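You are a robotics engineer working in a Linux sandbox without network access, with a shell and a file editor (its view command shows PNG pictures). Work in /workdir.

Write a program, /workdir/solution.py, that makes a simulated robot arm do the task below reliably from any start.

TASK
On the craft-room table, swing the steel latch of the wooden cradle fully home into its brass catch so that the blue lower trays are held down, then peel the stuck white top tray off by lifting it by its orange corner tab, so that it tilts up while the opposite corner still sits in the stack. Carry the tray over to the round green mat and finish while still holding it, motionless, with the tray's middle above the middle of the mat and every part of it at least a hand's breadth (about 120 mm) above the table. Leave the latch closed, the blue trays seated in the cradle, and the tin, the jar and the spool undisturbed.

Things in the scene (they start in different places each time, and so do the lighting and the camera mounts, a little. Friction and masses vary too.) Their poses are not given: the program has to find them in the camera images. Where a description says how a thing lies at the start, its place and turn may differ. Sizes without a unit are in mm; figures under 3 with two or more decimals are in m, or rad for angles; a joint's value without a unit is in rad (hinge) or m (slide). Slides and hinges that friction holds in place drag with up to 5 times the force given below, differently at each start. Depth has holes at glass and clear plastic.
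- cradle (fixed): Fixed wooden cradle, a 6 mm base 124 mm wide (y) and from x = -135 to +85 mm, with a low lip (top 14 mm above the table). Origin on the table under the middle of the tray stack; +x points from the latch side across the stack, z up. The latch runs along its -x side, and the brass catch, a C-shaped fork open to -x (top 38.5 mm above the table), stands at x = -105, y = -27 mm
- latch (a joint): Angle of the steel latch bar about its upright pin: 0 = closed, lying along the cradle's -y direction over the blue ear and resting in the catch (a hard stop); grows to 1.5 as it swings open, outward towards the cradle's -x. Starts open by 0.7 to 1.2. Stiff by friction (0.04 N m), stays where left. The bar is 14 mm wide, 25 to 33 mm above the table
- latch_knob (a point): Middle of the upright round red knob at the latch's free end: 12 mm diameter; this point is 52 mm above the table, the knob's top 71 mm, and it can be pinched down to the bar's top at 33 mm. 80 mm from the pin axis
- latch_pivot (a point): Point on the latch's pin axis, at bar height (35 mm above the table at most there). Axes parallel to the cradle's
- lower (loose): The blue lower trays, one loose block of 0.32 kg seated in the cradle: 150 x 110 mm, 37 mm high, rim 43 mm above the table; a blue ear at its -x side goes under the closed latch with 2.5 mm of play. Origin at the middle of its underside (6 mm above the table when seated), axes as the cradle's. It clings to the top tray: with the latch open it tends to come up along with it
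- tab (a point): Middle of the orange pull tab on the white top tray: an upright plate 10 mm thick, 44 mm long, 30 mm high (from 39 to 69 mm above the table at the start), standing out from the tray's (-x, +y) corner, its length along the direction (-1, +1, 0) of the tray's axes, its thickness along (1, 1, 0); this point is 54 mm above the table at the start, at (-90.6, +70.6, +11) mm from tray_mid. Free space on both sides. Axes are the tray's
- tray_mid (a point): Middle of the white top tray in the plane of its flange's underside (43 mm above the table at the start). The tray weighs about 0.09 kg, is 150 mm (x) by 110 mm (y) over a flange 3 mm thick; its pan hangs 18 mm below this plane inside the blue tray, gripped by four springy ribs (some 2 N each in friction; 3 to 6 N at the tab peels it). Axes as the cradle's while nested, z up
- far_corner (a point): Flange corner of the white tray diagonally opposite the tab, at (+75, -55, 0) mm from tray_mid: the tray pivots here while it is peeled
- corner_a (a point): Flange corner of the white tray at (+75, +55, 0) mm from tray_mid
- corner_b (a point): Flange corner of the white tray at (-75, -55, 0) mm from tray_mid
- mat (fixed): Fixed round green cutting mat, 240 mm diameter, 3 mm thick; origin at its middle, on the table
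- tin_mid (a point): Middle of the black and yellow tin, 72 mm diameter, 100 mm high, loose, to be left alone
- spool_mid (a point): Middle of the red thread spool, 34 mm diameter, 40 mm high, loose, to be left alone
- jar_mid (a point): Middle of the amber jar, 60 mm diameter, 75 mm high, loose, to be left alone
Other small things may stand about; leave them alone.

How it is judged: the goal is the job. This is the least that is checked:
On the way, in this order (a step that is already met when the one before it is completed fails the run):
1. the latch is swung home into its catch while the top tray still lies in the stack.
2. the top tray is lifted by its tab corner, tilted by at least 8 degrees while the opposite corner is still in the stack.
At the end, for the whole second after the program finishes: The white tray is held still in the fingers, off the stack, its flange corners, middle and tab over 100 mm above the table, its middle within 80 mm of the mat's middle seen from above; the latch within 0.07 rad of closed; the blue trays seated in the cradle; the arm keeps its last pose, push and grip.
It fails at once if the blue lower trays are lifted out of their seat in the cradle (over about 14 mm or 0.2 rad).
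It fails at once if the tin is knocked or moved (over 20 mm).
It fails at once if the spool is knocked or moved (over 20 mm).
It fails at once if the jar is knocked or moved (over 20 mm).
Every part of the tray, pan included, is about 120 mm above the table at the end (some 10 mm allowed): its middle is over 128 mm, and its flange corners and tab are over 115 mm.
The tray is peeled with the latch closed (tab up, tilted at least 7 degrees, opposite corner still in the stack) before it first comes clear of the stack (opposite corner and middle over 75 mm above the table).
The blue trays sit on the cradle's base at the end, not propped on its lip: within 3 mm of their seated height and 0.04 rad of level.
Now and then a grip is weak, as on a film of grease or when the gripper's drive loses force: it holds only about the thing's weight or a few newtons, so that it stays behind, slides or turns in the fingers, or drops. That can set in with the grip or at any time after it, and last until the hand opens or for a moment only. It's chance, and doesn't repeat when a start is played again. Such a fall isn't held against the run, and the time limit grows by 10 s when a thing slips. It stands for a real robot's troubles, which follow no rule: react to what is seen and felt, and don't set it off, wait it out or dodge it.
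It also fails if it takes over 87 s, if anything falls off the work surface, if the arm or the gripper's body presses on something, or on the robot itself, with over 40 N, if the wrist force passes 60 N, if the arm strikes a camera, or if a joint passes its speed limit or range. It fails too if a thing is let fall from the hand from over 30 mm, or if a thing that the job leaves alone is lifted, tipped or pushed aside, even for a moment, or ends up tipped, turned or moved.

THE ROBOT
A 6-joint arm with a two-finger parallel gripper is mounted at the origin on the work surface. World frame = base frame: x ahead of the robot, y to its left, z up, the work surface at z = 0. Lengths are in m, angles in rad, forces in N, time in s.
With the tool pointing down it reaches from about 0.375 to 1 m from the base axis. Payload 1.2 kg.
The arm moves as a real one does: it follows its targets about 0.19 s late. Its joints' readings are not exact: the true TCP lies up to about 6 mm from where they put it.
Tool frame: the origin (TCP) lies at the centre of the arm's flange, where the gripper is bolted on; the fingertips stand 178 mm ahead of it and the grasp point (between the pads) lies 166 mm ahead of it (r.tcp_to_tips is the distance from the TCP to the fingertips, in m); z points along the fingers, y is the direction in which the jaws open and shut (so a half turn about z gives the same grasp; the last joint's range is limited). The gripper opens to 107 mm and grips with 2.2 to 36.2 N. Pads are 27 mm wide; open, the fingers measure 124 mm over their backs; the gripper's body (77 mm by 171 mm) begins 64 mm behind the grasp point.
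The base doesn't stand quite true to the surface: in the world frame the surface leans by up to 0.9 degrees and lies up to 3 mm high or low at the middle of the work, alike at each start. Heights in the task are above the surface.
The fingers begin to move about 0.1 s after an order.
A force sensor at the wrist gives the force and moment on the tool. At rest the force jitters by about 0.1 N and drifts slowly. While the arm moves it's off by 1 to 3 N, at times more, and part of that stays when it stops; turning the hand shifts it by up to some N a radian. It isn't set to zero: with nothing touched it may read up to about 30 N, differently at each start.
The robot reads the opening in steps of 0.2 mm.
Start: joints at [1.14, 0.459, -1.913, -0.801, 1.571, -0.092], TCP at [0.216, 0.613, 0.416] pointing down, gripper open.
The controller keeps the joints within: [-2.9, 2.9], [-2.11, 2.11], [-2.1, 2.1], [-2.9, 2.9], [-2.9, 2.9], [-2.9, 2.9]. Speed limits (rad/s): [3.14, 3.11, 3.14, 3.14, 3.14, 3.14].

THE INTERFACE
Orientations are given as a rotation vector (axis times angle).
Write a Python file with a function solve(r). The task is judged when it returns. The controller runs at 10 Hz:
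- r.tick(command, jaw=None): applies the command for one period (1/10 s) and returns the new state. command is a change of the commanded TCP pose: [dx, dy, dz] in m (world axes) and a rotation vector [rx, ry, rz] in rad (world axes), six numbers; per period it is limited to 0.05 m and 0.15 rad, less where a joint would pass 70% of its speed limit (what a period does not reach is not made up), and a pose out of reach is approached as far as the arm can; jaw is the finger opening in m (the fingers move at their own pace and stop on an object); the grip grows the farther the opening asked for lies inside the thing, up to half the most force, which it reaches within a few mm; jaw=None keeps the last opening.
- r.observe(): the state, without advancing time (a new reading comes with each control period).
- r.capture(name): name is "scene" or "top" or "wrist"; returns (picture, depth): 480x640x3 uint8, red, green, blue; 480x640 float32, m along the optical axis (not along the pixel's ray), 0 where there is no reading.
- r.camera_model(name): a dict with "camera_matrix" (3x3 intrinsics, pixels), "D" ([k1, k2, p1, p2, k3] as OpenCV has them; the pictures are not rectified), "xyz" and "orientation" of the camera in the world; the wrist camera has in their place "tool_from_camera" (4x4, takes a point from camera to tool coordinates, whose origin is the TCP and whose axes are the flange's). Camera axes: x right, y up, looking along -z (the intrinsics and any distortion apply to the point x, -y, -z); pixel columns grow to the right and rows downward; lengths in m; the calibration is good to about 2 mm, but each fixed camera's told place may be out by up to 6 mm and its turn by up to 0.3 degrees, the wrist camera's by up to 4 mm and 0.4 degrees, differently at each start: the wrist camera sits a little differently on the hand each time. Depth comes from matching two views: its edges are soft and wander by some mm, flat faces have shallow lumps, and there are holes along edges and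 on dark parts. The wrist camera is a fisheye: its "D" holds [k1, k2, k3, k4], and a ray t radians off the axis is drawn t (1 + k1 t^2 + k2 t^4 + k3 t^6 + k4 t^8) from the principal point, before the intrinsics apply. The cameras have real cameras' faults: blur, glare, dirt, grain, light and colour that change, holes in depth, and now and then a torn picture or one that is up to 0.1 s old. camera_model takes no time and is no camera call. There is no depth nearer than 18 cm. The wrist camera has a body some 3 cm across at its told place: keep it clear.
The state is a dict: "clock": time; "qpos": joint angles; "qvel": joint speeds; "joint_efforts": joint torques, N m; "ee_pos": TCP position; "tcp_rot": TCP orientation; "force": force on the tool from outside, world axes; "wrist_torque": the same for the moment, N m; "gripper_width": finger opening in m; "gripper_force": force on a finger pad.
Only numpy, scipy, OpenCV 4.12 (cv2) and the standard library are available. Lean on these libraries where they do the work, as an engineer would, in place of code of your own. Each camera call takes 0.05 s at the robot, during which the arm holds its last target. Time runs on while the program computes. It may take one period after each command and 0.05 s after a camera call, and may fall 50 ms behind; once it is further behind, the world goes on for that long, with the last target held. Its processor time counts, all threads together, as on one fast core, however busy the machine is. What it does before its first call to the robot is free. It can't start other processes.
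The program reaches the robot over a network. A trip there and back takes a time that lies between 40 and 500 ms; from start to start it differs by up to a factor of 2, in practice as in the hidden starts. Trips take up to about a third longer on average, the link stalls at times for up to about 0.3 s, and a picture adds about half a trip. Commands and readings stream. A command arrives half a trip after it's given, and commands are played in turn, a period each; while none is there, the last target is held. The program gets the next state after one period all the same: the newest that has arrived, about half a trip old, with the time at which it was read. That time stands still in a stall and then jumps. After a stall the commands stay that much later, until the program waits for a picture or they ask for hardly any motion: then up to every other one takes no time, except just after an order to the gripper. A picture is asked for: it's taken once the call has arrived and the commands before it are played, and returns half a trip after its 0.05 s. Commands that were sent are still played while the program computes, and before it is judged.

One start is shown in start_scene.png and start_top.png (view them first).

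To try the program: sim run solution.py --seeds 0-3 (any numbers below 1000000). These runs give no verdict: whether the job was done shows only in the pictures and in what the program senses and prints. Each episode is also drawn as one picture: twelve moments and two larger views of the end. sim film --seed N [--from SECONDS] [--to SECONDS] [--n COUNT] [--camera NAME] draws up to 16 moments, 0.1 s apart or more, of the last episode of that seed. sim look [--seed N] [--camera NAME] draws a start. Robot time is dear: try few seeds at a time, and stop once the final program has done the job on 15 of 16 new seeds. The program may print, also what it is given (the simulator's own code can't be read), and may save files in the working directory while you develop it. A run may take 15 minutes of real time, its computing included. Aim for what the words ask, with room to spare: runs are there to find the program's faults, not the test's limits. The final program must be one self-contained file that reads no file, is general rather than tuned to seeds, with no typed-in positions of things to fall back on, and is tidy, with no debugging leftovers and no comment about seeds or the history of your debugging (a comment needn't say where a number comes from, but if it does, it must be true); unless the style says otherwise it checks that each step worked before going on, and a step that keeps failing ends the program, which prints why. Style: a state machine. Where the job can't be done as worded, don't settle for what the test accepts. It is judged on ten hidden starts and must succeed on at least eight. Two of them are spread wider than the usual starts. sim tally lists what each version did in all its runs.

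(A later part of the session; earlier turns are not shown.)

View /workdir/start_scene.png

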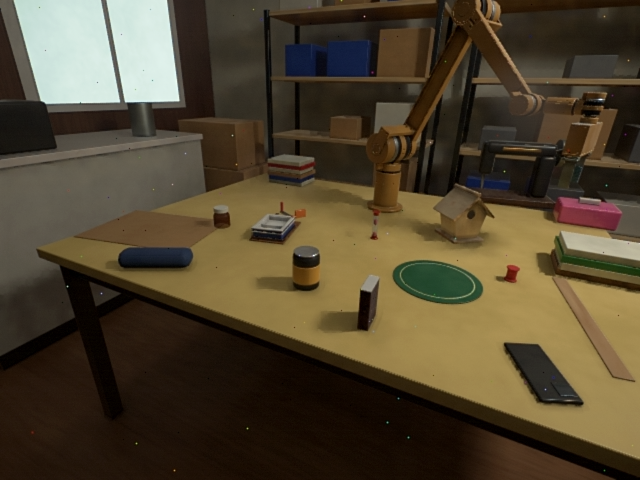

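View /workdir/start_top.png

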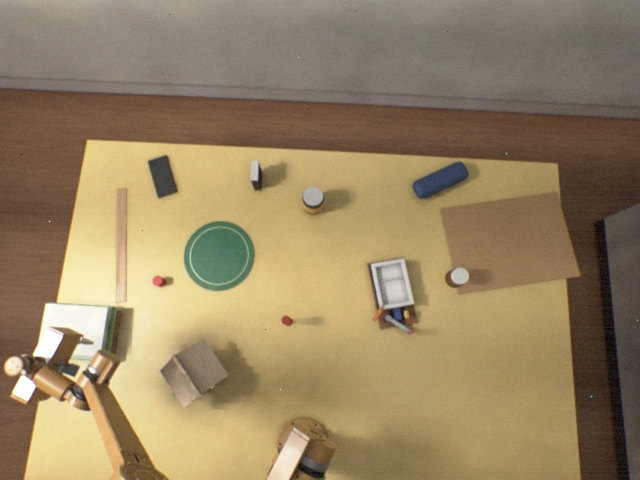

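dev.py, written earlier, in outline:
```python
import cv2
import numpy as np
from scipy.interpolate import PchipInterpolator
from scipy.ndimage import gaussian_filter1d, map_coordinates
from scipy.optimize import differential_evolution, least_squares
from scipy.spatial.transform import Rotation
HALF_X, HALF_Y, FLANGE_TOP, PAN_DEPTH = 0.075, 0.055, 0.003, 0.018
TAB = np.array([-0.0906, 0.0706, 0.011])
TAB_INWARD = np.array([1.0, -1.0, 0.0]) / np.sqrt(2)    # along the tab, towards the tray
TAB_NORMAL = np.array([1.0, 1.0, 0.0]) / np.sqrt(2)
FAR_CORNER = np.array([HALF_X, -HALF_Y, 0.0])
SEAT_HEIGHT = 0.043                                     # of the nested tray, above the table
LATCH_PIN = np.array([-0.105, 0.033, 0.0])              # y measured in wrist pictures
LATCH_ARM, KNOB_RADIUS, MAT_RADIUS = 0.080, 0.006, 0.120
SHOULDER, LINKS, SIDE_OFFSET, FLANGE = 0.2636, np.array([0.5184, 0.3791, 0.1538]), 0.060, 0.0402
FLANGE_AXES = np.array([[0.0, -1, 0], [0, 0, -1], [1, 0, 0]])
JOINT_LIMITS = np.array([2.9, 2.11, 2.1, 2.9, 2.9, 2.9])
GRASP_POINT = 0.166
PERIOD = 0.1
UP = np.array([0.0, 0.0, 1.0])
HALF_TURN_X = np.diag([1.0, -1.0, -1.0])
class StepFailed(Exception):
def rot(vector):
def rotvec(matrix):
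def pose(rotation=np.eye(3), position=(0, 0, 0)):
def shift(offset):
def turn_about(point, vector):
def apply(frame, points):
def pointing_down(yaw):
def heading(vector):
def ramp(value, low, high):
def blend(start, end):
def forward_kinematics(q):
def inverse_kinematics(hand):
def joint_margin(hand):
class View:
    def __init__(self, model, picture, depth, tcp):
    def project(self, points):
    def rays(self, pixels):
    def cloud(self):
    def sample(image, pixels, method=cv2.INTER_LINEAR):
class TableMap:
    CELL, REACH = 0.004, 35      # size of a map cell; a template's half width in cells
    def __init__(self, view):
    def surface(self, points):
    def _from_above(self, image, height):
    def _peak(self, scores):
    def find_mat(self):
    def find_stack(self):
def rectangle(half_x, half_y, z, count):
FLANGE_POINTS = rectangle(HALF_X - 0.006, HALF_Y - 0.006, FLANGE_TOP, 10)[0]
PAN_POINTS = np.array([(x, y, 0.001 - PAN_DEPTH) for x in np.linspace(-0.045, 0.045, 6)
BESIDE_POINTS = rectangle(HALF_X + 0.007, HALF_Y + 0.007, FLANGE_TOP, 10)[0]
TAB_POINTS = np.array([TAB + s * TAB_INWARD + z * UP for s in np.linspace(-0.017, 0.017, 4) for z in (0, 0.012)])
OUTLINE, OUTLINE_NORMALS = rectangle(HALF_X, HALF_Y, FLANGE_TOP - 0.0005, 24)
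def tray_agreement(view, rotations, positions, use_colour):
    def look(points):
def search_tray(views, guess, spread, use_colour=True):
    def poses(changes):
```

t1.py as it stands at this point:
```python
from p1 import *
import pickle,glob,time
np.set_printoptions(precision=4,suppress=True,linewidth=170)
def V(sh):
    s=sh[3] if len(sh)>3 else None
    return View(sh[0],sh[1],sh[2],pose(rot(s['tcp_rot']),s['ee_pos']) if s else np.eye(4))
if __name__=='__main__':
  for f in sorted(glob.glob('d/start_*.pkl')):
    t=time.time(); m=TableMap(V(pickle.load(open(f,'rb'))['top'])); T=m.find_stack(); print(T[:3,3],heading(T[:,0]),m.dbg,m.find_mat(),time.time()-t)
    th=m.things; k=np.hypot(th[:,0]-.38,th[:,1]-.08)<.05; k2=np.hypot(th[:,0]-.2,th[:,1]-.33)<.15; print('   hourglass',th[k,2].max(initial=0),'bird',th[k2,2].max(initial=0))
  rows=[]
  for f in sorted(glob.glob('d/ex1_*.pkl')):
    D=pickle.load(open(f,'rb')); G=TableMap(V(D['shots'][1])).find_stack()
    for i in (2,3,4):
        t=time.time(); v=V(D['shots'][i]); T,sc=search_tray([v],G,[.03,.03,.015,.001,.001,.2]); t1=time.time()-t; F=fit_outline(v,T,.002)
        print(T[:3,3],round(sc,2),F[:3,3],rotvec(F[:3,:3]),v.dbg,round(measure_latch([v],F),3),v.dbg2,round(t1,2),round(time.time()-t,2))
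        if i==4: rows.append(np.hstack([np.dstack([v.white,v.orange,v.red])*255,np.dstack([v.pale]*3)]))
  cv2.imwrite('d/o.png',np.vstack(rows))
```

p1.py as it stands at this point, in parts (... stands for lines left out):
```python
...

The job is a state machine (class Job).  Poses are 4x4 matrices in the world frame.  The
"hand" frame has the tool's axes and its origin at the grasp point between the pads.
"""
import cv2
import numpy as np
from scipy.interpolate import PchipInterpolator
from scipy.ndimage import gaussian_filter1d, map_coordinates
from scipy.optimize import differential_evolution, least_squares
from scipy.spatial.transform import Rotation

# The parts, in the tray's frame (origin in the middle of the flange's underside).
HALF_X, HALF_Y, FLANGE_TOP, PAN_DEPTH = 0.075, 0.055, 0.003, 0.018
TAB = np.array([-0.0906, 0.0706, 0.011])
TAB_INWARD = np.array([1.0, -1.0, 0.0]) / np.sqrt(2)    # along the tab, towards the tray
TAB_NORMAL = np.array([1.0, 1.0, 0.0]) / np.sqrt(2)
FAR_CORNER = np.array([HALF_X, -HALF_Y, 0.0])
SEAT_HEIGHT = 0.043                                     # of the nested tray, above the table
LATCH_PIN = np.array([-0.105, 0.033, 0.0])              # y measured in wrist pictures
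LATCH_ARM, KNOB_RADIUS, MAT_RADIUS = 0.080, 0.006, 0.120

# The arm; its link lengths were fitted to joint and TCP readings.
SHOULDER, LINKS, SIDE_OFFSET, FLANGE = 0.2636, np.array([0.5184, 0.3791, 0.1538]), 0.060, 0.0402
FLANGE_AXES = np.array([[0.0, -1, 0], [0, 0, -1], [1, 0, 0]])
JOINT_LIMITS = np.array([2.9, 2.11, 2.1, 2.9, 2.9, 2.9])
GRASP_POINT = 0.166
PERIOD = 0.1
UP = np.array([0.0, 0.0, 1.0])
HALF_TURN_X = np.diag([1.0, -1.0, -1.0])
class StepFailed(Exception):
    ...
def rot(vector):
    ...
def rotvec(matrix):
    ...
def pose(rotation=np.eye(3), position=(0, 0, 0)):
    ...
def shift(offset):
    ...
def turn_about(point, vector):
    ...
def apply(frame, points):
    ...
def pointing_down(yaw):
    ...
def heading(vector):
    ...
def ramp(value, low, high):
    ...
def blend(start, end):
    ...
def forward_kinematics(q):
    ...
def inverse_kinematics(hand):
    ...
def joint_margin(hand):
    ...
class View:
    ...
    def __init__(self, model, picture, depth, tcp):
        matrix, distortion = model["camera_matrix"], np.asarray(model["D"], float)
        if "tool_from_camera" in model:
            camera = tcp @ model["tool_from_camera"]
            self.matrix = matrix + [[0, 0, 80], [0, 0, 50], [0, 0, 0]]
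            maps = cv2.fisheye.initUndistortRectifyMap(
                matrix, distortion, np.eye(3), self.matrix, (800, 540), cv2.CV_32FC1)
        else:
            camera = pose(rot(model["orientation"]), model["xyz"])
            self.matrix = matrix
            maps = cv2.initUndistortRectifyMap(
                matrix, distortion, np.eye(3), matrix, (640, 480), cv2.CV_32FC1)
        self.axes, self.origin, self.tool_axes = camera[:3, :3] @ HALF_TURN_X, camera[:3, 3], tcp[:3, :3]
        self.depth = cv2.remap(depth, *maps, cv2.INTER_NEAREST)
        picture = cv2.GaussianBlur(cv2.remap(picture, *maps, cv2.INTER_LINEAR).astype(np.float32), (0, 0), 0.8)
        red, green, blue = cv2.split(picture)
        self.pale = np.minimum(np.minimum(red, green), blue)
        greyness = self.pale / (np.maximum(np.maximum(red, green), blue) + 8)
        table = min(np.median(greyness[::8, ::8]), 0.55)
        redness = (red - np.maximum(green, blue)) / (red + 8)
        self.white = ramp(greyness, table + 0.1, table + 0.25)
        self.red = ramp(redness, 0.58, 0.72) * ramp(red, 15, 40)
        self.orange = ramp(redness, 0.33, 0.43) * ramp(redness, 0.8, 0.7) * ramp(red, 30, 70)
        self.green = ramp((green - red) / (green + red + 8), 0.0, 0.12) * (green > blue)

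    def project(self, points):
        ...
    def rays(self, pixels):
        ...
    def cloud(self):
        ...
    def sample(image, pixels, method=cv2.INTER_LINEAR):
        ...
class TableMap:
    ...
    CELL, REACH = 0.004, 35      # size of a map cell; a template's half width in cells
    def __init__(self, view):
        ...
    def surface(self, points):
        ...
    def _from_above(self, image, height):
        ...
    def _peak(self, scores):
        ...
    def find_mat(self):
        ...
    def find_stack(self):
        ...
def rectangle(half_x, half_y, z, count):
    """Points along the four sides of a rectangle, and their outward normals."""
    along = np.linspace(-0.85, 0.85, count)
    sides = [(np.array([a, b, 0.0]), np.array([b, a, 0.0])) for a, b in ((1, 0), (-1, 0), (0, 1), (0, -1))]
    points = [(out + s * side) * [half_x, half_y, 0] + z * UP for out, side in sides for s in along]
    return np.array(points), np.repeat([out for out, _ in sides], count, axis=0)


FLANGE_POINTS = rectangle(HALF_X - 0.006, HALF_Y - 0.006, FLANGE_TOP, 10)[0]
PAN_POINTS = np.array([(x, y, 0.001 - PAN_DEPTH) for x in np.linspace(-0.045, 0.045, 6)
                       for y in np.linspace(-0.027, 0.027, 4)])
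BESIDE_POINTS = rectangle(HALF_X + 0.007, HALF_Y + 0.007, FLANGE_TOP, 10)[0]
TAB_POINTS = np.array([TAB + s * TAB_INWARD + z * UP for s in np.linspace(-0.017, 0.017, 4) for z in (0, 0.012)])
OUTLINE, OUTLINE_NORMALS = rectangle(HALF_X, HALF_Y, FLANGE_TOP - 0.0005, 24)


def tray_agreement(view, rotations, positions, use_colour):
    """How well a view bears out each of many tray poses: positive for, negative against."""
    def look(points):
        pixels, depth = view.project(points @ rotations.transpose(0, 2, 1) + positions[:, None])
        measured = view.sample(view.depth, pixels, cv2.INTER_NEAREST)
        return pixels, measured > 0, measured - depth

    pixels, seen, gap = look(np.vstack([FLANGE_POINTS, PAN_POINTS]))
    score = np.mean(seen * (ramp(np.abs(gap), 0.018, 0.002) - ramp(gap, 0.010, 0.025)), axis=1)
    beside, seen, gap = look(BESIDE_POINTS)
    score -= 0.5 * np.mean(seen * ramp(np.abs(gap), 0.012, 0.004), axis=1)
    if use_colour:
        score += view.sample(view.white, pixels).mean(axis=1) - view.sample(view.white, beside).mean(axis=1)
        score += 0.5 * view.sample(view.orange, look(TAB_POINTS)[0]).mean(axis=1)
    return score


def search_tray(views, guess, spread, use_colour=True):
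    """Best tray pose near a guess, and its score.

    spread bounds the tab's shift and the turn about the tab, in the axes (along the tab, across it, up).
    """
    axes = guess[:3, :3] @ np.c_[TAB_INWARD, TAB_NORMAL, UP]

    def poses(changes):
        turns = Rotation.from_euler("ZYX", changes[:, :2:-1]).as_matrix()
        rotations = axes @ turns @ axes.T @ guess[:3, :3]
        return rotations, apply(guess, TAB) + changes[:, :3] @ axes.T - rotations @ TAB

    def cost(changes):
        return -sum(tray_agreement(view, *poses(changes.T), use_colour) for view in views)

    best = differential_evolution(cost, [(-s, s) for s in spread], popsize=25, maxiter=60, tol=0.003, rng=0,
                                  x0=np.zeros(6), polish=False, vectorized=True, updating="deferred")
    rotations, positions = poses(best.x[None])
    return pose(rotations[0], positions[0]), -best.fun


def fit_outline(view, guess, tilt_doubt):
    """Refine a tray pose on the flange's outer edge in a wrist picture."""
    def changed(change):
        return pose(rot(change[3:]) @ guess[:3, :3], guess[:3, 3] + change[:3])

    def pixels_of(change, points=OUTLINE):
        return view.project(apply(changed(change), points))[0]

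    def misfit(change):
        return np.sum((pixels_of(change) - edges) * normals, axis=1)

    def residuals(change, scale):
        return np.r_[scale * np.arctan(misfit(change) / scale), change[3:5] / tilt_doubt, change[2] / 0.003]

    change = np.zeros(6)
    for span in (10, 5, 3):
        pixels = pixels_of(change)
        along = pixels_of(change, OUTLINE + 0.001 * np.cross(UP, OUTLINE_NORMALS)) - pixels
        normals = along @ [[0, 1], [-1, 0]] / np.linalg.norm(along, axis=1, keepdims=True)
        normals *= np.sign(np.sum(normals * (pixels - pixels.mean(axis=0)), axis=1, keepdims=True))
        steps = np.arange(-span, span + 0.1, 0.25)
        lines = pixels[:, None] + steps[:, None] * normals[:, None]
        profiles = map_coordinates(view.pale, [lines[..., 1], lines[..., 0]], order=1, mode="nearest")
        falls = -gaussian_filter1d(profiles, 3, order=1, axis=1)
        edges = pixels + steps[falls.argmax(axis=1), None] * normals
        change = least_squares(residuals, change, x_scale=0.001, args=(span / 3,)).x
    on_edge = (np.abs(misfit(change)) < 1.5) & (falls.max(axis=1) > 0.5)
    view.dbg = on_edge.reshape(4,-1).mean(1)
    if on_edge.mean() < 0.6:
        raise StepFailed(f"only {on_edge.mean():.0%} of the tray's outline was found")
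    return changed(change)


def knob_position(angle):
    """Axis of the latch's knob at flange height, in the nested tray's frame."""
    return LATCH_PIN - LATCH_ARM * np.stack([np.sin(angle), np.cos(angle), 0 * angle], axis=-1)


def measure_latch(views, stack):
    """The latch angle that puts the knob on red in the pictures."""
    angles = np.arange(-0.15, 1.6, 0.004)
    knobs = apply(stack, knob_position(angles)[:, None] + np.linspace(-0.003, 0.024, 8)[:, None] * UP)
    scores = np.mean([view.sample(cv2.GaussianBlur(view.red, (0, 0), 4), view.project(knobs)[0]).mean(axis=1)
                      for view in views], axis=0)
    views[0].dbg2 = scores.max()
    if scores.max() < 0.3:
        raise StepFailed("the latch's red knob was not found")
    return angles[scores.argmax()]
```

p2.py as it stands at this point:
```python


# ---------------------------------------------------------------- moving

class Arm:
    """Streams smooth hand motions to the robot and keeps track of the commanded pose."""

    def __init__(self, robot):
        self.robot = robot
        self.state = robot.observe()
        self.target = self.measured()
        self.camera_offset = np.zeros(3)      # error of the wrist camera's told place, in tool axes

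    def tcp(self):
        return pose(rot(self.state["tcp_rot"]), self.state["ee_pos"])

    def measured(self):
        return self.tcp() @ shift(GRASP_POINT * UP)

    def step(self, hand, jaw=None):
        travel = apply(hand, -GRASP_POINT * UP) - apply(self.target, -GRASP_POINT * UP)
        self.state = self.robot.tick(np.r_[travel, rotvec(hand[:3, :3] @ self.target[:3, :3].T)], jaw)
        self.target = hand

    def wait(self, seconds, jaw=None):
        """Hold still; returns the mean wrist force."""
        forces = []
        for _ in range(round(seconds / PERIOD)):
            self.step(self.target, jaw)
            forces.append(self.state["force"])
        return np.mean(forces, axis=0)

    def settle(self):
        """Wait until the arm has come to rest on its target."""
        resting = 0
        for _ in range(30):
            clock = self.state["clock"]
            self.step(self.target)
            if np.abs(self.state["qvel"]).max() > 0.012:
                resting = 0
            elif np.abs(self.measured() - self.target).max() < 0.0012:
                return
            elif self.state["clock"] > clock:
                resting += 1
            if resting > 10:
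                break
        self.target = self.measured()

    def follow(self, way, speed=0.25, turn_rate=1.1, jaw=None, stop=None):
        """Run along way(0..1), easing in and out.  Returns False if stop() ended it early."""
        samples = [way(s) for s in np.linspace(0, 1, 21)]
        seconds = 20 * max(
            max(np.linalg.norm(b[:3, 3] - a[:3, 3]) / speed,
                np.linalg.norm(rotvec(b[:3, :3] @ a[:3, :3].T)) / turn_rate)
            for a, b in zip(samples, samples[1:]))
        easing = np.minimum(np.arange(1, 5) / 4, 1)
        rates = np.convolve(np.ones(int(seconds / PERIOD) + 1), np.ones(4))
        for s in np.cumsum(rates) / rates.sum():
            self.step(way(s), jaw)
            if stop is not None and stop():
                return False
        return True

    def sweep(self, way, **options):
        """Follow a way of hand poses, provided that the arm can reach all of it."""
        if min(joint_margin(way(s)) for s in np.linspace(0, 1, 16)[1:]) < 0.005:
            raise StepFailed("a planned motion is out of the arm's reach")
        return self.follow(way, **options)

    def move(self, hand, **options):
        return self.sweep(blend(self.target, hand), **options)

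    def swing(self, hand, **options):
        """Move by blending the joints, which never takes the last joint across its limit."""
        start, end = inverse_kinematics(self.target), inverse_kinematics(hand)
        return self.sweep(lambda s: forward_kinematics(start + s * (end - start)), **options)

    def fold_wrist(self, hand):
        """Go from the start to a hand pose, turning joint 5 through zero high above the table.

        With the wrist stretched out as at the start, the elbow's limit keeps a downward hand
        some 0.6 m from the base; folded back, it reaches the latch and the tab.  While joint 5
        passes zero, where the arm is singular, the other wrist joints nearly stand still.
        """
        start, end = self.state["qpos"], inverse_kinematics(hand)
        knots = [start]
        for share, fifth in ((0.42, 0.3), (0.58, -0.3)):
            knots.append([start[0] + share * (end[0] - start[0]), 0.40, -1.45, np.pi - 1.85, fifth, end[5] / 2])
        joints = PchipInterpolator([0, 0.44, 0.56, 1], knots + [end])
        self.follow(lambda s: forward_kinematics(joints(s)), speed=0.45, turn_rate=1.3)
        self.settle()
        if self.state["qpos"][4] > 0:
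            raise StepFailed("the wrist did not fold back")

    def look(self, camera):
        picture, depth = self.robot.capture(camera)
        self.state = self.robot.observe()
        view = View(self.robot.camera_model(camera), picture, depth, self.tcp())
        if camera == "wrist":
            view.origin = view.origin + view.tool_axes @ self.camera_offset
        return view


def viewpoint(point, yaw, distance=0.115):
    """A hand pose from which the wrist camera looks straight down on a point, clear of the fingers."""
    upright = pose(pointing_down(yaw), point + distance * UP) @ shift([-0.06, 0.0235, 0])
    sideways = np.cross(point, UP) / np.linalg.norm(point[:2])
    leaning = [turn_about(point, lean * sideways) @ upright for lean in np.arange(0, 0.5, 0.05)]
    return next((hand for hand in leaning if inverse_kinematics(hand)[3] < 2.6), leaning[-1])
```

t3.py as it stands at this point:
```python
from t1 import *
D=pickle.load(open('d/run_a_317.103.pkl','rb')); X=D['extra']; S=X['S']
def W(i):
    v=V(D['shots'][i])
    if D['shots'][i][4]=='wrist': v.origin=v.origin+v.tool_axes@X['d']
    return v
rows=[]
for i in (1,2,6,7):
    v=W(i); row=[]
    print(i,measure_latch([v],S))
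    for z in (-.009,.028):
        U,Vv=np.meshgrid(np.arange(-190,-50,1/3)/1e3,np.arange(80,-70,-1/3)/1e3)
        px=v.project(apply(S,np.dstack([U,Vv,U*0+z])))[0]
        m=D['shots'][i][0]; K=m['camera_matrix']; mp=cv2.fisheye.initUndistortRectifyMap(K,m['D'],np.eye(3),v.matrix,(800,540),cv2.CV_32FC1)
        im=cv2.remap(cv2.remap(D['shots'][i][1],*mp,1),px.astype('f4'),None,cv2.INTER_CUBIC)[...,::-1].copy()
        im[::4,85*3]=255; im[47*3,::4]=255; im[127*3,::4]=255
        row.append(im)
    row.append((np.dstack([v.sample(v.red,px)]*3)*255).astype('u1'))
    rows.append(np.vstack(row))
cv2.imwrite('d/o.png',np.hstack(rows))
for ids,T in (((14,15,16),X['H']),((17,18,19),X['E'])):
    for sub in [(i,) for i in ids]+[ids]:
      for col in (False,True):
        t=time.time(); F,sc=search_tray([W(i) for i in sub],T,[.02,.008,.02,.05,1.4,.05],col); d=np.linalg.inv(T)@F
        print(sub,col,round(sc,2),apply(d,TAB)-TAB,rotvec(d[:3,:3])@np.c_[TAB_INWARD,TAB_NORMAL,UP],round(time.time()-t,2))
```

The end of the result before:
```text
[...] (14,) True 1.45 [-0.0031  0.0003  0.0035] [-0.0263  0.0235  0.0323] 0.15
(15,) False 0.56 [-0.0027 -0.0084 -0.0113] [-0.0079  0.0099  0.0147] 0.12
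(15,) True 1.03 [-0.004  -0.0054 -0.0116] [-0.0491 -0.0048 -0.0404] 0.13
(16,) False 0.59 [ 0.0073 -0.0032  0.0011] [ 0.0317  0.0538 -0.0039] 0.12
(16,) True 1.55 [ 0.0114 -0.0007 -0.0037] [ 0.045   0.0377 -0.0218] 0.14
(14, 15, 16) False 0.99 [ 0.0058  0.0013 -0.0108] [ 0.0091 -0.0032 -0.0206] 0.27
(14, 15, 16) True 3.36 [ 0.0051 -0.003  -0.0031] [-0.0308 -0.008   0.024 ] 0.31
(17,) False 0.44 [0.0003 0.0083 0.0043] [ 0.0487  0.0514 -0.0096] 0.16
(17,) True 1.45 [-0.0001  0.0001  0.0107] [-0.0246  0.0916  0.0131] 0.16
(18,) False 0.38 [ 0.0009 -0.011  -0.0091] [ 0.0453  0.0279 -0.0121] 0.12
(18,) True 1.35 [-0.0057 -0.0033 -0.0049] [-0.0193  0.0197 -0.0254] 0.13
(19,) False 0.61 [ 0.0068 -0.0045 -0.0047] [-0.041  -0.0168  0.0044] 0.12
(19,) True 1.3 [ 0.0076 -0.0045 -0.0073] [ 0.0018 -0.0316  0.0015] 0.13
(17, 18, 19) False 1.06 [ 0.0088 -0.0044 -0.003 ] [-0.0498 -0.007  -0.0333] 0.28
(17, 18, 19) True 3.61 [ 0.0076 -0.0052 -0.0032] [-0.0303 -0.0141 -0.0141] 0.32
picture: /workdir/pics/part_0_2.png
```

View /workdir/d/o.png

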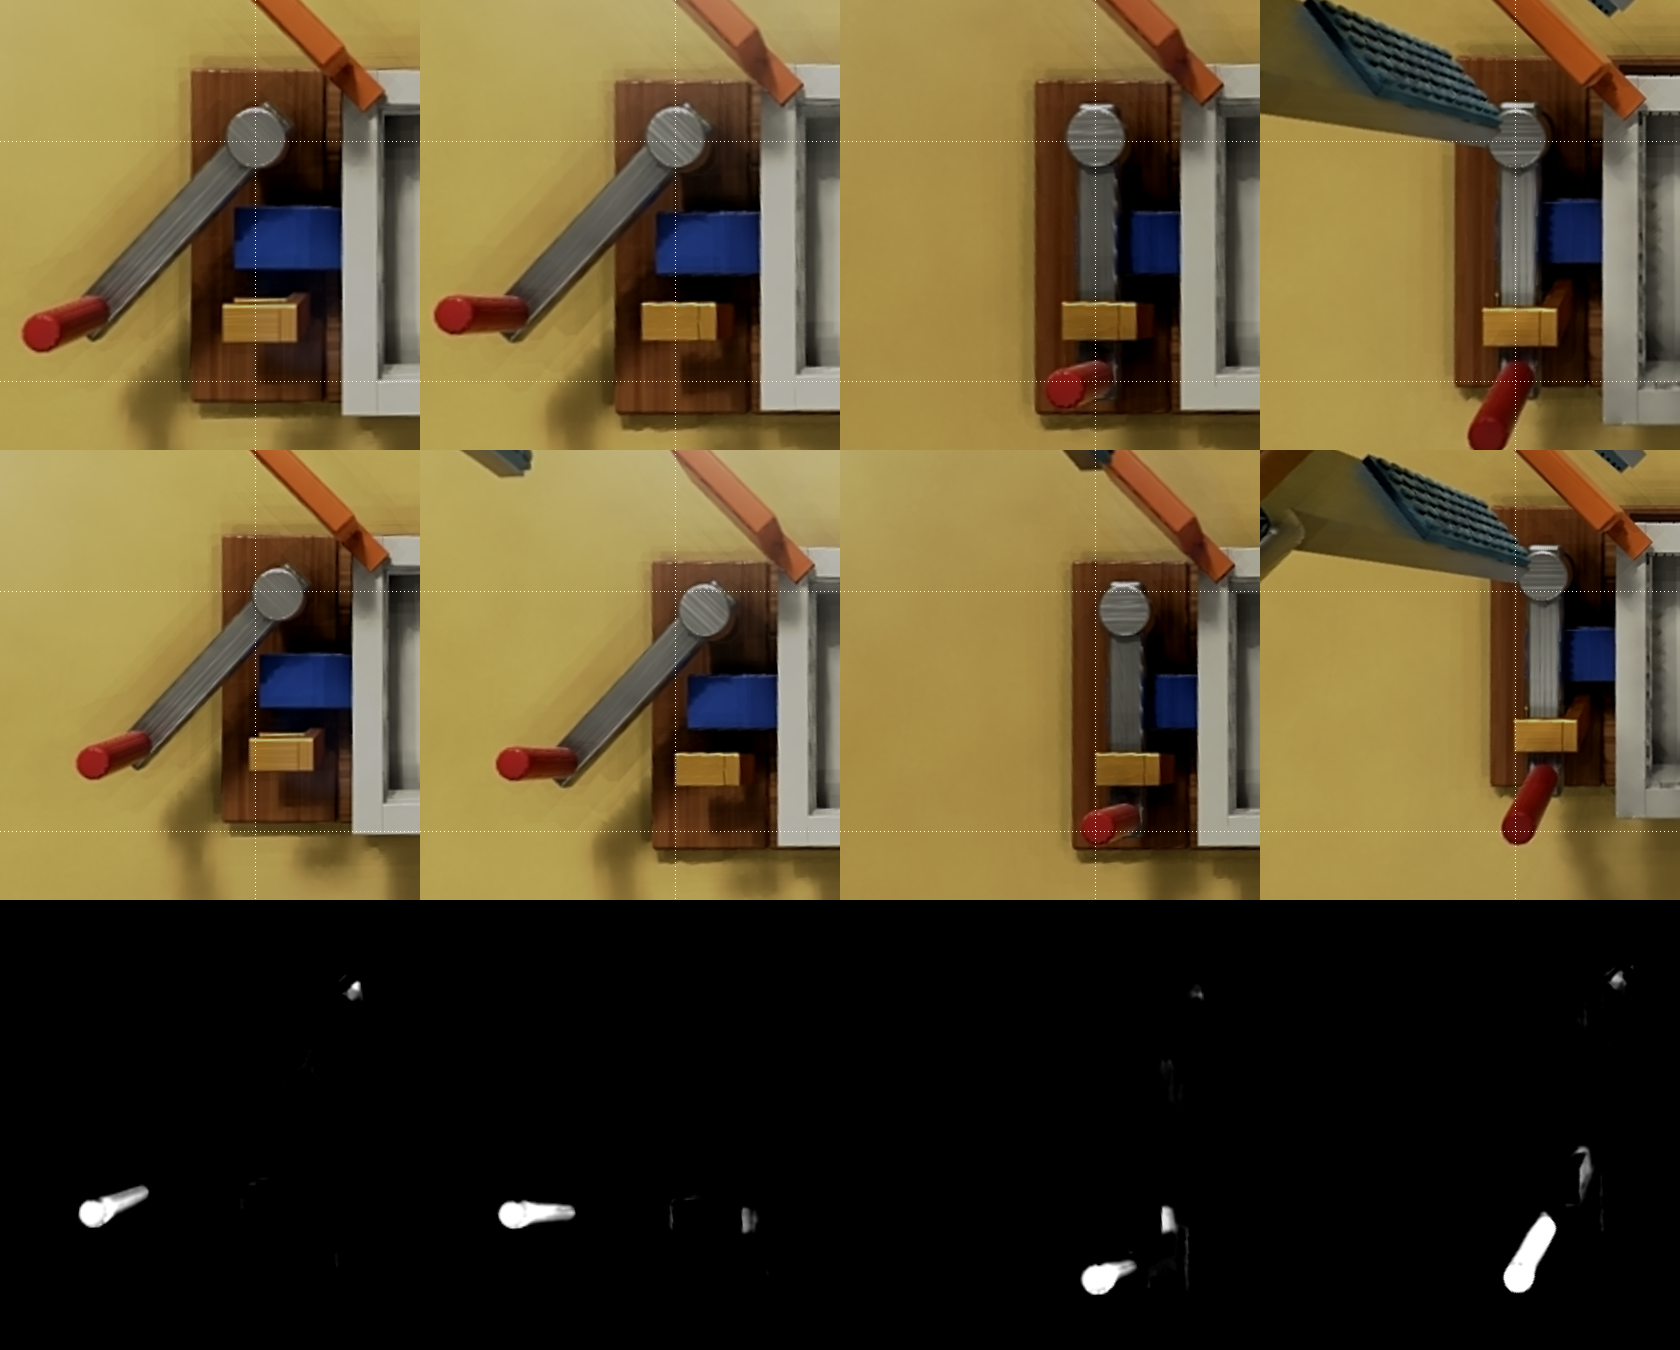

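```bash
cd /workdir; python3 - <<'E'
s=open('p1.py').read()
s=s.replace("[-0.105, 0.033, 0.0]","[-0.105, 0.034, 0.0]")
s=s.replace("LATCH_ARM, KNOB_RADIUS, MAT_RADIUS = 0.080, 0.006, 0.120","LATCH_ARM, MAT_RADIUS = 0.080, 0.120")
a=s.index("def fit_outline"); b=s.index("def knob_position")
s=s[:a]+'''def fit_outline(view, guess, doubt):
    """Refine a tray pose on the flange's edge and the depth in a wrist view.

    Returns the pose and, for each side, the share of its visible length on which the edge was found.
    """
    def pixels_of(tray, points=OUTLINE):
        return view.project(apply(tray, points))[0]

    def misfit(tray):
        return np.sum((pixels_of(tray) - edges) * normals, axis=1)

    def residuals(change, scale):
        tray = displaced(guess, change)[0]
        heights = (surface - tray[:3, 3]) @ tray[:3, 2] - FACE_POINTS[:, 2]
        return np.r_[found * scale * np.arctan(misfit(tray) / scale),
                     0.7 * (depths > 0) * np.arctan(heights / 0.004), change / doubt]

    tray, change = guess, np.zeros(6)
    for span in (10, 5, 3):
        pixels = pixels_of(tray)
        along = pixels_of(tray, OUTLINE + 0.001 * np.cross(UP, OUTLINE_NORMALS)) - pixels
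        normals = along @ [[0, 1], [-1, 0]] / np.linalg.norm(along, axis=1, keepdims=True)
        normals *= np.sign(np.sum(normals * (pixels - pixels.mean(axis=0)), axis=1, keepdims=True))
        steps = np.arange(-span, span + 0.1, 0.25)
        lines = pixels[:, None] + steps[:, None] * normals[:, None]
        visible = view.sample(view.clear, lines).min(axis=1) > 0.5
        falls = -gaussian_filter1d(view.sample(view.pale + 30 * view.white, lines), 3, order=1, axis=1)
        edges = pixels + steps[falls.argmax(axis=1), None] * normals
        found = visible & (falls.max(axis=1) > 0.6)
        pixels = pixels_of(tray, FACE_POINTS)
        depths = view.sample(view.depth, pixels[None], cv2.INTER_NEAREST)[0]
        surface = view.origin + view.rays(pixels) * depths[:, None]
        change = least_squares(residuals, change, x_scale=0.001, max_nfev=15, args=(span / 3,)).x
        tray = displaced(guess, change)[0]
    on_edge = found & (np.abs(misfit(tray)) < 2)
    return tray, on_edge.reshape(4, -1).sum(axis=1) / np.maximum(visible.reshape(4, -1).sum(axis=1), 6)


'''+s[b:]
a=s.index("def search_tray"); b=s.index("def fit_outline")
s=s[:a]+'''def displaced(tray, changes, about=TAB):
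    """Tray poses, each shifted and turned about a point in the axes (along the tab, across it, up)."""
    changes = np.atleast_2d(changes)
    turns = TAB_AXES @ Rotation.from_euler("ZYX", changes[:, :2:-1]).as_matrix() @ TAB_AXES.T
    moves = np.tile(np.eye(4), (len(changes), 1, 1))
    moves[:, :3, :3], moves[:, :3, 3] = turns, about + changes[:, :3] @ TAB_AXES.T - turns @ about
    return tray @ moves


def search_tray(views, guess, spread, about=TAB):
    """The tray pose that the views bear out best within a spread of a guess, and its mean score."""
    def cost(changes):
        trays = displaced(guess, changes.T, about)
        return -np.mean([tray_agreement(view, trays) for view in views], axis=0)

    best = differential_evolution(cost, [(-s, s) for s in spread], popsize=25, maxiter=60, tol=0.003, rng=0,
                                  x0=np.zeros(6), polish=False, vectorized=True, updating="deferred")
    return displaced(guess, best.x, about)[0], -best.fun


'''+s[b:]
a=s.index("def tray_agreement"); b=s.index("def displaced")
s=s[:a]+'''def tray_agreement(view, trays):
    """How well a view bears out each of many tray poses, from about -1 up to 2.5."""
    def look(points):
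        pixels, depth = view.project(points @ trays[:, :3, :3].transpose(0, 2, 1) + trays[:, None, :3, 3])
        measured = view.sample(view.depth, pixels, cv2.INTER_NEAREST)
        return pixels, measured > 0, measured - depth

    face, seen, gap = look(FACE_POINTS)
    votes = seen * (ramp(np.abs(gap), 0.018, 0.002) - ramp(gap, 0.010, 0.025))
    score = np.mean(votes + view.sample(view.white, face), axis=1)
    beside, seen, gap = look(BESIDE_POINTS)
    score -= np.mean(0.5 * seen * ramp(np.abs(gap), 0.012, 0.004) + view.sample(view.white, beside), axis=1)
    return score + 0.5 * view.sample(view.orange, look(TAB_POINTS)[0]).mean(axis=1)


'''+s[b:]
s=s.replace('''FLANGE_POINTS = rectangle(HALF_X - 0.006, HALF_Y - 0.006, FLANGE_TOP, 10)[0]
PAN_POINTS = np.array([(x, y, 0.001 - PAN_DEPTH) for x in np.linspace(-0.045, 0.045, 6)
                       for y in np.linspace(-0.027, 0.027, 4)])
''','''FACE_POINTS = np.vstack([rectangle(HALF_X - 0.006, HALF_Y - 0.006, FLANGE_TOP, 10)[0],
                         [(x, y, 0.001 - PAN_DEPTH) for x in np.linspace(-0.045, 0.045, 6)
                          for y in np.linspace(-0.027, 0.027, 4)]])
''')
s=s.replace("FAR_CORNER = np","TAB_AXES = np.c_[TAB_INWARD, TAB_NORMAL, [0, 0, 1]]\nFAR_CORNER = np")
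s=s.replace("import gaussian_filter1d, map_coordinates","import gaussian_filter1d")
s=s.replace("        picture = cv2.GaussianBlur(","""        self.clear = cv2.remap(np.ones_like(depth), *maps, cv2.INTER_NEAREST)
        if "tool_from_camera" in model:
            self.clear[435:] = 0              # the gripper's body and the fingers' carriages
        picture = cv2.GaussianBlur(""")
s=s.replace("np.linspace(-0.003, 0.024, 8)","np.linspace(0.004, 0.028, 8)")
import re
s='\n'.join(l for l in s.split('\n') if 'dbg' not in l)
open('p1.py','w').write(s)
s=open('p2.py').read()
s=s.replace("        easing = np.minimum(np.arange(1, 5) / 4, 1)\n","")
open('p2.py','w').write(s)
E
cat > p3.py <<'E'


# ---------------------------------------------------------------- the job

class State(Enum):
    FIND_THINGS = auto()
    FOLD_WRIST = auto()
    SURVEY = auto()
    CLOSE_LATCH = auto()
    CHECK_LATCH = auto()
    GRASP_TAB = auto()
    PEEL = auto()
    LIFT_OFF = auto()
    CARRY = auto()
    CHECK_HOLD = auto()
    SET_DOWN = auto()
    LET_GO = auto()
    FIND_TRAY = auto()
    DONE = auto()


# Where to go on when a step fails; a step that is not listed is tried again.
ON_FAILURE = {
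    State.CLOSE_LATCH: State.CHECK_LATCH,
    State.GRASP_TAB: State.LET_GO,
    State.PEEL: State.SET_DOWN,
    State.LIFT_OFF: State.SET_DOWN,
    State.CARRY: State.SET_DOWN,
    State.CHECK_HOLD: State.SET_DOWN,
}
MAX_FAILURES, MAX_VISITS = 4, 6

PEEL_TILT = 0.38            # enough to pull the pan out of all four ribs
GRIP_LEAN = 0.30            # the hand starts leaning back, so the peel turns it about upright
HOLD_HEIGHT = 0.170         # of the tray's middle above the table at the end
TAB_OPENING = 0.034
SEATED_SPREAD = np.array([0.03, 0.03, 0.015, 0.001, 0.001, 0.2])
SEATED_DOUBT = np.array([0.01, 0.01, 0.003, 0.002, 0.002, 0.1])
LOOSE_DOUBT = np.array([0.01, 0.01, 0.01, 0.1, 0.1, 0.1])
HELD_DOUBT = np.array([0.003, 0.002, 0.003, 0.01, 0.05, 0.01])
TRAY_HULL = np.array([(x * (HALF_X - inset), y * (HALF_Y - inset), z) for x in (-1, 1) for y in (-1, 1)
                      for inset, z in ((0, 0), (0.010, -PAN_DEPTH))]
                     + [TAB - 0.022 * TAB_INWARD + z * UP for z in (-0.015, 0.015)])


def slope(tray):
    """How far the tab's end of the tray is tilted up."""
    return -np.arcsin(tray[2, :3] @ TAB_INWARD)


def levelled(tray):
    """The tray turned level about its tab, whichever way up it is."""
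    up = tray[:3, 2] * np.sign(tray[2, 2])
    return turn_about(apply(tray, TAB), Rotation.align_vectors(UP, up)[0].as_rotvec()) @ tray


def rolled_over(tray):
    """The pose turned upside down about the tab's length."""
    return tray @ turn_about(TAB, np.pi * TAB_INWARD)


class Job:
    """Each state is a method that does one step, checks it and returns the next state."""

    def __init__(self, robot):
        self.arm = Arm(robot)
        self.failures = Counter()
        self.table = self.mat = None
        self.stack = None           # pose of the tray as it lay nested
        self.tray = None            # pose of the tray where it was last seen
        self.grip = None            # pose of the hand in the tray's frame
        self.latch_angle = None
        self.peeled = False

    def run(self):
        state, visits = State.FIND_THINGS, Counter()
        while state is not State.DONE:
            visits[state] += 1
            if visits[state] > MAX_VISITS:
                return self.say(f"giving up: {state.name} keeps coming round without getting the job done")
            try:
                state = getattr(self, state.name.lower())()
            except StepFailed as failure:
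                self.say(f"{state.name} failed: {failure}")
                self.failures[state] += 1
                if self.failures[state] >= MAX_FAILURES:
                    return self.say(f"giving up: {state.name} failed {MAX_FAILURES} times")
                state = ON_FAILURE.get(state, state)

    def say(self, text):
        print(f"[{self.arm.state['clock']:5.1f} s] {text}")

    # -- finding things

    def find_things(self):
        self.table = TableMap(self.arm.look("top"))
        self.stack, self.mat = self.table.find_stack(), self.table.find_mat()
        return State.FOLD_WRIST

    def above_stack(self, side, state):
        """A viewpoint over the latch with the camera on one side of the cradle; it changes with each failure."""
        point = apply(self.stack, [-0.085 + 0.025 * self.failures[state], 0, 0])
        return viewpoint(point, heading(self.stack[:, 0]) + side * np.pi / 2)

    def fold_wrist(self):
        self.arm.fold_wrist(self.above_stack(1, State.SURVEY))
        return State.SURVEY

    def look_from(self, hand, jaw=None):
        self.arm.swing(hand, jaw=jaw)
        self.arm.settle()
        return self.arm.look("wrist")

    def survey(self):
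        """Measure stack and latch from two sides, which also shows how the camera sits on the hand."""
        views, fits = [], []
        for side in (1, -1):
            view = self.look_from(self.above_stack(side, State.SURVEY))
            fit, edges = fit_outline(view, search_tray([view], self.stack, SEATED_SPREAD)[0], SEATED_DOUBT)
            DBG('survey', fit[:3,3], edges)
            if edges.mean() < 0.6:
                raise StepFailed(f"only {edges.mean():.0%} of the tray's outline was found")
            views.append(view)
            fits.append(fit)
        across = (views[0].tool_axes - views[1].tool_axes)[:, :2]
        offset = np.r_[np.linalg.lstsq(across, fits[1][:3, 3] - fits[0][:3, 3], rcond=None)[0], 0]
        if np.linalg.norm(offset) > 0.010:
            raise StepFailed("the two views of the stack disagree")
        for view, fit in zip(views, fits):
            view.origin = view.origin + view.tool_axes @ offset
            fit[:3, 3] += view.tool_axes @ offset
        self.stack = self.tray = blend(*fits)(0.5)
        self.latch_angle = measure_latch(views, self.stack)
        self.arm.camera_offset += offset
        DBG('offset', offset, self.mat, heading(self.stack[:,0]))
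        self.say(f"stack at {self.stack[:3, 3].round(3)}, latch open by {self.latch_angle:.2f} rad")
        return State.CLOSE_LATCH

    # -- the latch

    def around_knob(self, angle, height=0.020):
        """The hand pose with the knob between the pads, and the jaws along the knob's way."""
        return self.stack @ pose(pointing_down(-np.pi / 2 - angle), knob_position(np.array(angle)) + height * UP)

    def lower_onto(self, hand):
        """Come down to a hand pose, backing off if the fingers land on something."""
        arm, start = self.arm, self.arm.target
        arm.settle()
        free = arm.wait(0.2)
        if arm.move(hand, speed=0.05, stop=lambda: arm.state["force"][2] - free[2] > 8):
            arm.settle()
            if arm.wait(0.2)[2] - free[2] < 6:
                return
        arm.move(start, speed=0.1)
        raise StepFailed("the fingers landed on something")

    def close_latch(self):
        """Take the knob between the pads and push it round until the catch pushes back."""
        arm, start = self.arm, self.latch_angle
        arm.swing(self.around_knob(start, 0.060), jaw=TAB_OPENING)
        self.lower_onto(self.around_knob(start))
        arm.wait(0.3, jaw=0.016)
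        free = arm.state["force"]

        def push():
            return (free - arm.state["force"]) @ self.stack[:3, 0]

        arm.sweep(lambda s: self.around_knob(start * (1 - s) - 0.02 * s), speed=0.045,
                  stop=lambda: np.linalg.norm(arm.state["force"] - free) > 15)
        arm.wait(0.3)
        for angle in np.arange(-0.024, -0.16, -0.004):
            if push() > 7:
                break
            arm.step(self.around_knob(angle))
        DBG('push', angle, push(), arm.state['gripper_force'])
        angle = -np.pi / 2 - heading((self.stack[:3, :3].T @ arm.target[:3, 0]))
        arm.move(self.around_knob(max(angle, 0)), jaw=0.026)
        arm.move(shift(0.040 * UP) @ arm.target, speed=0.12)
        return State.CHECK_LATCH

    def check_latch(self):
        view = self.look_from(self.above_stack(-1, State.CHECK_LATCH), jaw=TAB_OPENING)
        self.latch_angle = measure_latch([view], self.stack)
        if self.latch_angle > 0.045:
            self.say(f"the latch is open by {self.latch_angle:.2f} rad")
            return State.CLOSE_LATCH
        self.say(f"the latch is home ({self.latch_angle:.3f} rad)")
        return State.GRASP_TAB

    # -- the tray

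    def nested(self):
        """Whether the tray's far corner is where it sits in the stack."""
        return np.linalg.norm(apply(self.tray, FAR_CORNER) - apply(self.stack, FAR_CORNER)) < 0.015

    def grasp_tab(self):
        arm = self.arm
        upright = self.tray if self.tray[2, 2] > 0 else rolled_over(self.tray)
        # The camera sees most of the tray from the tray's side, so that grip comes first.
        hands = [upright @ pose(rot(-lean * TAB_NORMAL) @ pointing_down(yaw), TAB + 0.002 * TAB_INWARD - 0.001 * UP)
                 for yaw in (-np.pi / 4, 3 * np.pi / 4) for lean in (GRIP_LEAN, 0.15, 0.45, 0, -0.2)]
        hand = next((hand for hand in hands if self.suits(hand)), None)
        if hand is None:
            raise StepFailed("the tab is out of reach")
        arm.swing(shift(0.050 * upright[:3, 2]) @ hand, jaw=TAB_OPENING)
        self.lower_onto(hand)
        arm.wait(0.6, jaw=0.0)
        for _ in range(15):
            if arm.state["gripper_force"] > 2 and arm.state["gripper_width"] < 0.013:
                break
            arm.wait(PERIOD)
        DBG('grasp', inverse_kinematics(hand), arm.state['gripper_width'], arm.state['gripper_force'])
        if not 0.008 < arm.state["gripper_width"] < 0.013:
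            raise StepFailed(f"the jaws closed to {1000 * arm.state['gripper_width']:.1f} mm, not on the tab")
        self.grip = np.linalg.inv(self.tray) @ hand
        return State.PEEL if self.nested() or not self.peeled else State.LIFT_OFF

    def suits(self, hand):
        """Whether the arm can grip there and lift, with room left in the joints."""
        joints = np.array([inverse_kinematics(shift(height * UP) @ hand) for height in (0, 0.1)])
        return np.all(np.abs(joints) < JOINT_LIMITS - [0, 0, 0.02, 0.25, 0, 0.12])

    def lost(self):
        return self.arm.state["gripper_width"] < 0.006

    def move_tray(self, way, **options):
        """Take the held tray along a way of tray poses, then see that it came along."""
        arm, free = self.arm, self.arm.state["force"]
        arrived = arm.sweep(lambda s: way(s) @ self.grip, **options,
                            stop=lambda: self.lost() or np.linalg.norm(arm.state["force"] - free) > 18)
        arm.settle()
        self.check_grip()
        if not arrived:
            raise StepFailed("the tray was caught on something")

    def check_grip(self):
        """See where the tray is in the fingers.  A small slip is allowed for, a large one fails."""
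        arm = self.arm
        expected = self.tray = arm.measured() @ np.linalg.inv(self.grip)
        if self.lost():
            raise StepFailed("the tab slipped out of the fingers")
        view = arm.look("wrist")
        self.tray, edges = fit_outline(view, expected, HELD_DOUBT)
        DBG('grip', edges, (apply(self.tray, TAB)-apply(expected,TAB))@expected[:3,:3]@TAB_AXES, slope(self.tray)-slope(expected), arm.state['gripper_force'])
        if min(edges[1], edges[2]) < 0.6:       # the two sides that meet at the tab
            views = [arm.look(camera) for camera in ("wrist", "scene", "top")]
            self.tray, score = search_tray(views, displaced(expected, [0, 0, -0.008, 0, 0.6, 0])[0],
                                           [0.02, 0.006, 0.022, 0.05, 1.0, 0.05])
            fit, edges = fit_outline(views[0], self.tray, HELD_DOUBT)
            DBG('wide', score, edges, (apply(self.tray, TAB)-apply(expected,TAB))@expected[:3,:3]@TAB_AXES, slope(self.tray)-slope(expected))
            if min(edges[1], edges[2]) >= 0.6:
                self.tray = fit
        if self.lost():
            raise StepFailed("the tab slipped out of the fingers")
        turned = np.linalg.norm(rotvec(self.tray[:3, :3] @ expected[:3, :3].T))
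        slid = np.linalg.norm(apply(np.linalg.inv(self.tray), arm.measured()[:3, 3]) - TAB)
        self.grip = np.linalg.inv(self.tray) @ arm.measured()
        if turned > 0.2 or slid > 0.014:
            raise StepFailed(f"the tray turned {turned:.2f} rad in the fingers, which are {1000 * slid:.0f} mm off the tab's middle")

    def peel(self):
        start = self.tray
        turn = (PEEL_TILT - slope(start)) * TAB_NORMAL
        self.move_tray(lambda s: start @ turn_about(FAR_CORNER, s * turn), speed=0.03)
        if slope(self.tray) < 0.25:
            raise StepFailed(f"the tray is tilted by only {np.degrees(slope(self.tray)):.0f} degrees")
        self.peeled = True
        self.say(f"peeled to {np.degrees(slope(self.tray)):.0f} degrees")
        return State.LIFT_OFF

    def height(self, points):
        return points[..., 2] - self.table.surface(points)

    def lift_off(self):
        """Bring the tray level, clear above the cradle and its knob."""
        level = levelled(self.tray)
        rise = max(0.010, 0.125 - self.height(level[:3, 3]))
        way = blend(self.tray @ shift(TAB), shift(rise * UP) @ level @ shift(TAB - 0.008 * TAB_INWARD))
        self.move_tray(lambda s: way(s) @ shift(-TAB), speed=0.07, turn_rate=0.3)
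        return State.CARRY

    def carry(self):
        start, level = self.tray, levelled(self.tray)
        swing = heading(self.mat) - heading(start[:3, 3])

        def way_to(spin):
            end = pose(rot(spin * UP) @ level[:3, :3], self.mat + HOLD_HEIGHT * UP)
            straight = blend(start, end)
            passed = np.array([straight(s)[:2, 3] for s in np.linspace(0, 1, 12)])
            near = cdist(self.table.things[:, :2], passed).min(axis=1) < 0.16
            cruise = max(end[2, 3], self.table.things[near, 2].max(initial=0) + 0.05)

            def way(s):
                tray = straight(ramp(s, 0.1, 1))
                tray[2, 3] = np.interp(s, [0, 0.2, 1], [start[2, 3], cruise, cruise])
                return tray
            return way

        def cost(spin):
            way = way_to(spin)
            joints = np.array([inverse_kinematics(way(s) @ self.grip) for s in np.linspace(0, 1, 10)])
            strain = np.maximum(np.abs(joints) - JOINT_LIMITS + [0, 0, 0.05, 0.35, 0, 0.1], 0).max()
            return 20 * strain + 100 * (np.abs(np.diff(joints[:, 5])).max() > 2) + abs(spin - swing)

        spin = min(swing + np.arange(-2.4, 2.5, 0.2), key=cost)
        self.move_tray(way_to(spin), speed=0.2, turn_rate=0.7)
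        return State.CHECK_HOLD

    def check_hold(self):
        off = np.linalg.norm(self.tray[:2, 3] - self.mat[:2])
        lowest = self.height(apply(self.tray, TRAY_HULL)).min()
        if off > 0.02 or lowest < 0.135:
            return State.CARRY
        before = apply(self.tray, TRAY_HULL)
        self.arm.wait(0.4)
        self.check_grip()
        DBG('still', np.abs(apply(self.tray, TRAY_HULL) - before).max(), self.arm.state['qpos'])
        if np.abs(apply(self.tray, TRAY_HULL) - before).max() > 0.008:
            return State.CHECK_HOLD
        self.say(f"done: the tray is held {1000 * off:.0f} mm off the mat's middle, "
                 f"its lowest part {1000 * lowest:.0f} mm above the table")
        return State.DONE

    # -- after a slip

    def set_down(self):
        """Rest the tray's far corner on what is below it, then lower the tab about that corner."""
        arm = self.arm
        if self.lost():
            return State.LET_GO
        corner, tab, start = apply(self.tray, FAR_CORNER), apply(self.tray, TAB), arm.target
        over_stack = np.all(np.abs(apply(np.linalg.inv(self.stack), corner)[:2]) < [HALF_X + 0.02, HALF_Y + 0.02])
        rest = self.table.surface(corner) + (SEAT_HEIGHT if over_stack else PAN_DEPTH + 0.003)
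        drop = max(corner[2] - rest, 0)
        axis = np.cross(UP, self.tray[:3, :3] @ TAB_INWARD)
        turn = -slope(self.tray) * axis / np.linalg.norm(axis)
        free = arm.state["force"]

        def stop():
            return self.lost() or np.linalg.norm(arm.state["force"] - free) > 10

        def arc(s):
            return shift(apply(turn_about(corner, s * turn), tab) - tab - drop * UP) @ start

        if arm.move(arc(0), speed=0.08, stop=stop):
            arm.sweep(arc, speed=0.08, stop=stop)
        self.tray = levelled(shift(arm.target[:3, 3] - start[:3, 3]) @ self.tray)
        return State.LET_GO

    def let_go(self):
        arm = self.arm
        arm.wait(0.6, jaw=TAB_OPENING)
        rise = max(0.130 - self.height(arm.target[:3, 3]), 0.02)
        arm.move(shift(rise * UP) @ arm.target, speed=0.15)
        return State.FIND_TRAY

    def find_tray(self):
        """Find the tray wherever and however it has come to lie."""
        arm = self.arm
        guess = levelled(self.tray)
        guess[2, 3] = self.table.surface(guess[:3, 3]) + 0.04
        yaw = heading(guess[:3, 3]) - np.pi / 2 + 0.5 * self.failures[State.FIND_TRAY]
        views = [self.look_from(viewpoint(guess[:3, 3], yaw, 0.19), jaw=0.1), arm.look("scene"), arm.look("top")]
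        rough, _ = search_tray(views, guess, [0.2, 0.2, 0.03, 0.3, 0.3, np.pi / 2], about=np.zeros(3))
        view = self.look_from(viewpoint(rough[:3, 3], yaw, 0.14))
        twins = [rough @ turn_about(-0.008 * UP, np.pi * axis) for axis in (np.zeros(3), *np.eye(3))]
        tray, score = max((search_tray([view], twin, [0.025, 0.025, 0.02, 0.3, 0.3, 0.25], about=np.zeros(3))
                           for twin in twins), key=lambda found: found[1])
        self.tray, edges = fit_outline(view, tray, LOOSE_DOUBT)
        DBG('refind', rough[:3,3], score, edges, self.tray[:3,3], self.tray[2,:3], self.nested())
        if score < 1.5 or edges.mean() < 0.5:
            raise StepFailed(f"the tray was not recognised (score {score:.1f}, {edges.mean():.0%} of its outline)")
        return State.GRASP_TAB


def solve(r):
    Job(r).run()
E
sed -i 's/^import cv2/from collections import Counter\nfrom enum import Enum, auto\n\nimport cv2/; s/^from scipy.spatial.transform/from scipy.spatial.distance import cdist\nfrom scipy.spatial.transform/' p1.py
cat > build.sh <<'E'
# usage: build.sh TAG [inject file]
(cat p1.py p2.py p3.py; echo "TAG='$1'"; echo "def DBG(*a): print('      ',*a)"; [ -n "$2" ] && cat $2; cat rec.py) > dev.py
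cat p1.py p2.py p3.py | grep -v 'DBG(' > solution.py
E
sh build.sh b
cat > t4.py <<'E'
from dev import *
from t1 import pickle,time
np.set_printoptions(precision=4,suppress=True,linewidth=170)
def V(sh,d=np.zeros(3)):
    s=sh[3]; v=View(sh[0],sh[1],sh[2],pose(rot(s['tcp_rot']),s['ee_pos']))
    if 'tool_from_camera' in sh[0]: v.origin=v.origin+v.tool_axes@d
    return v
if __name__=='__main__':
  D=pickle.load(open('d/run_a_317.103.pkl','rb')); X=D['extra']; S=X['S']
  for i in (1,2,6):
    v=V(D['shots'][i],X['d']); F,e=fit_outline(v,search_tray([v],S,SEATED_SPREAD)[0],SEATED_DOUBT); print(F[:3,3],e,measure_latch([v],S))
    F,e=fit_outline(v,search_tray([v],S,[.025,.025,.02,.3,.3,.25],np.zeros(3))[0],LOOSE_DOUBT); print('  loose',apply(F,TAB)-apply(S,TAB),rotvec(F[:3,:3]@S[:3,:3].T))
  for i in (9,10,12,14,17):
    s=D['shots'][i][3]; ex=pose(rot(s['tcp_rot']),s['ee_pos'])@shift(.166*UP)@np.linalg.inv(X['g']); t=time.time()
    F,e=fit_outline(V(D['shots'][i],X['d']),ex,HELD_DOUBT); print(e,(apply(F,TAB)-apply(ex,TAB))@ex[:3,:3]@TAB_AXES,slope(F)-slope(ex),time.time()-t)
E
python3 t4.py
```

```text
[ 0.6104 -0.1043  0.0402] [1.     0.9583 1.     1.    ] 0.7540000000000008
  loose [0.0001 0.0002 0.0001] [-0.005  0.001 -0.001]
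[ 0.6105 -0.1044  0.0399] [1.     0.9583 1.     1.    ] 0.7540000000000008
  loose [ 0.0005 -0.0001  0.0019] [ 0.0051  0.0128 -0.0006]
[ 0.6106 -0.1043  0.0399] [1.     0.9583 1.     1.    ] 0.014000000000000151
  loose [ 0.0004 -0.0001  0.0015] [ 0.004  0.011 -0.   ]
[1.     0.9583 1.     1.    ] [ 0.      0.0011 -0.0004] -0.007095920455537086 0.04768514633178711
[1.     0.9167 1.     1.    ] [ 0.0002  0.0007 -0.0016] -0.010094095146003845 0.03741288185119629
[1.     0.9583 1.     1.    ] [ 0.0002  0.001  -0.0019] -0.012899762563179873 0.03801727294921875
[1.     0.9583 1.     1.    ] [ 0.0005  0.0005 -0.0009] -0.005761146968857226 0.039331912994384766
[1.     0.9583 1.     1.    ] [0.0005 0.0008 0.0008] 0.0043888791741113955 0.03474569320678711
```

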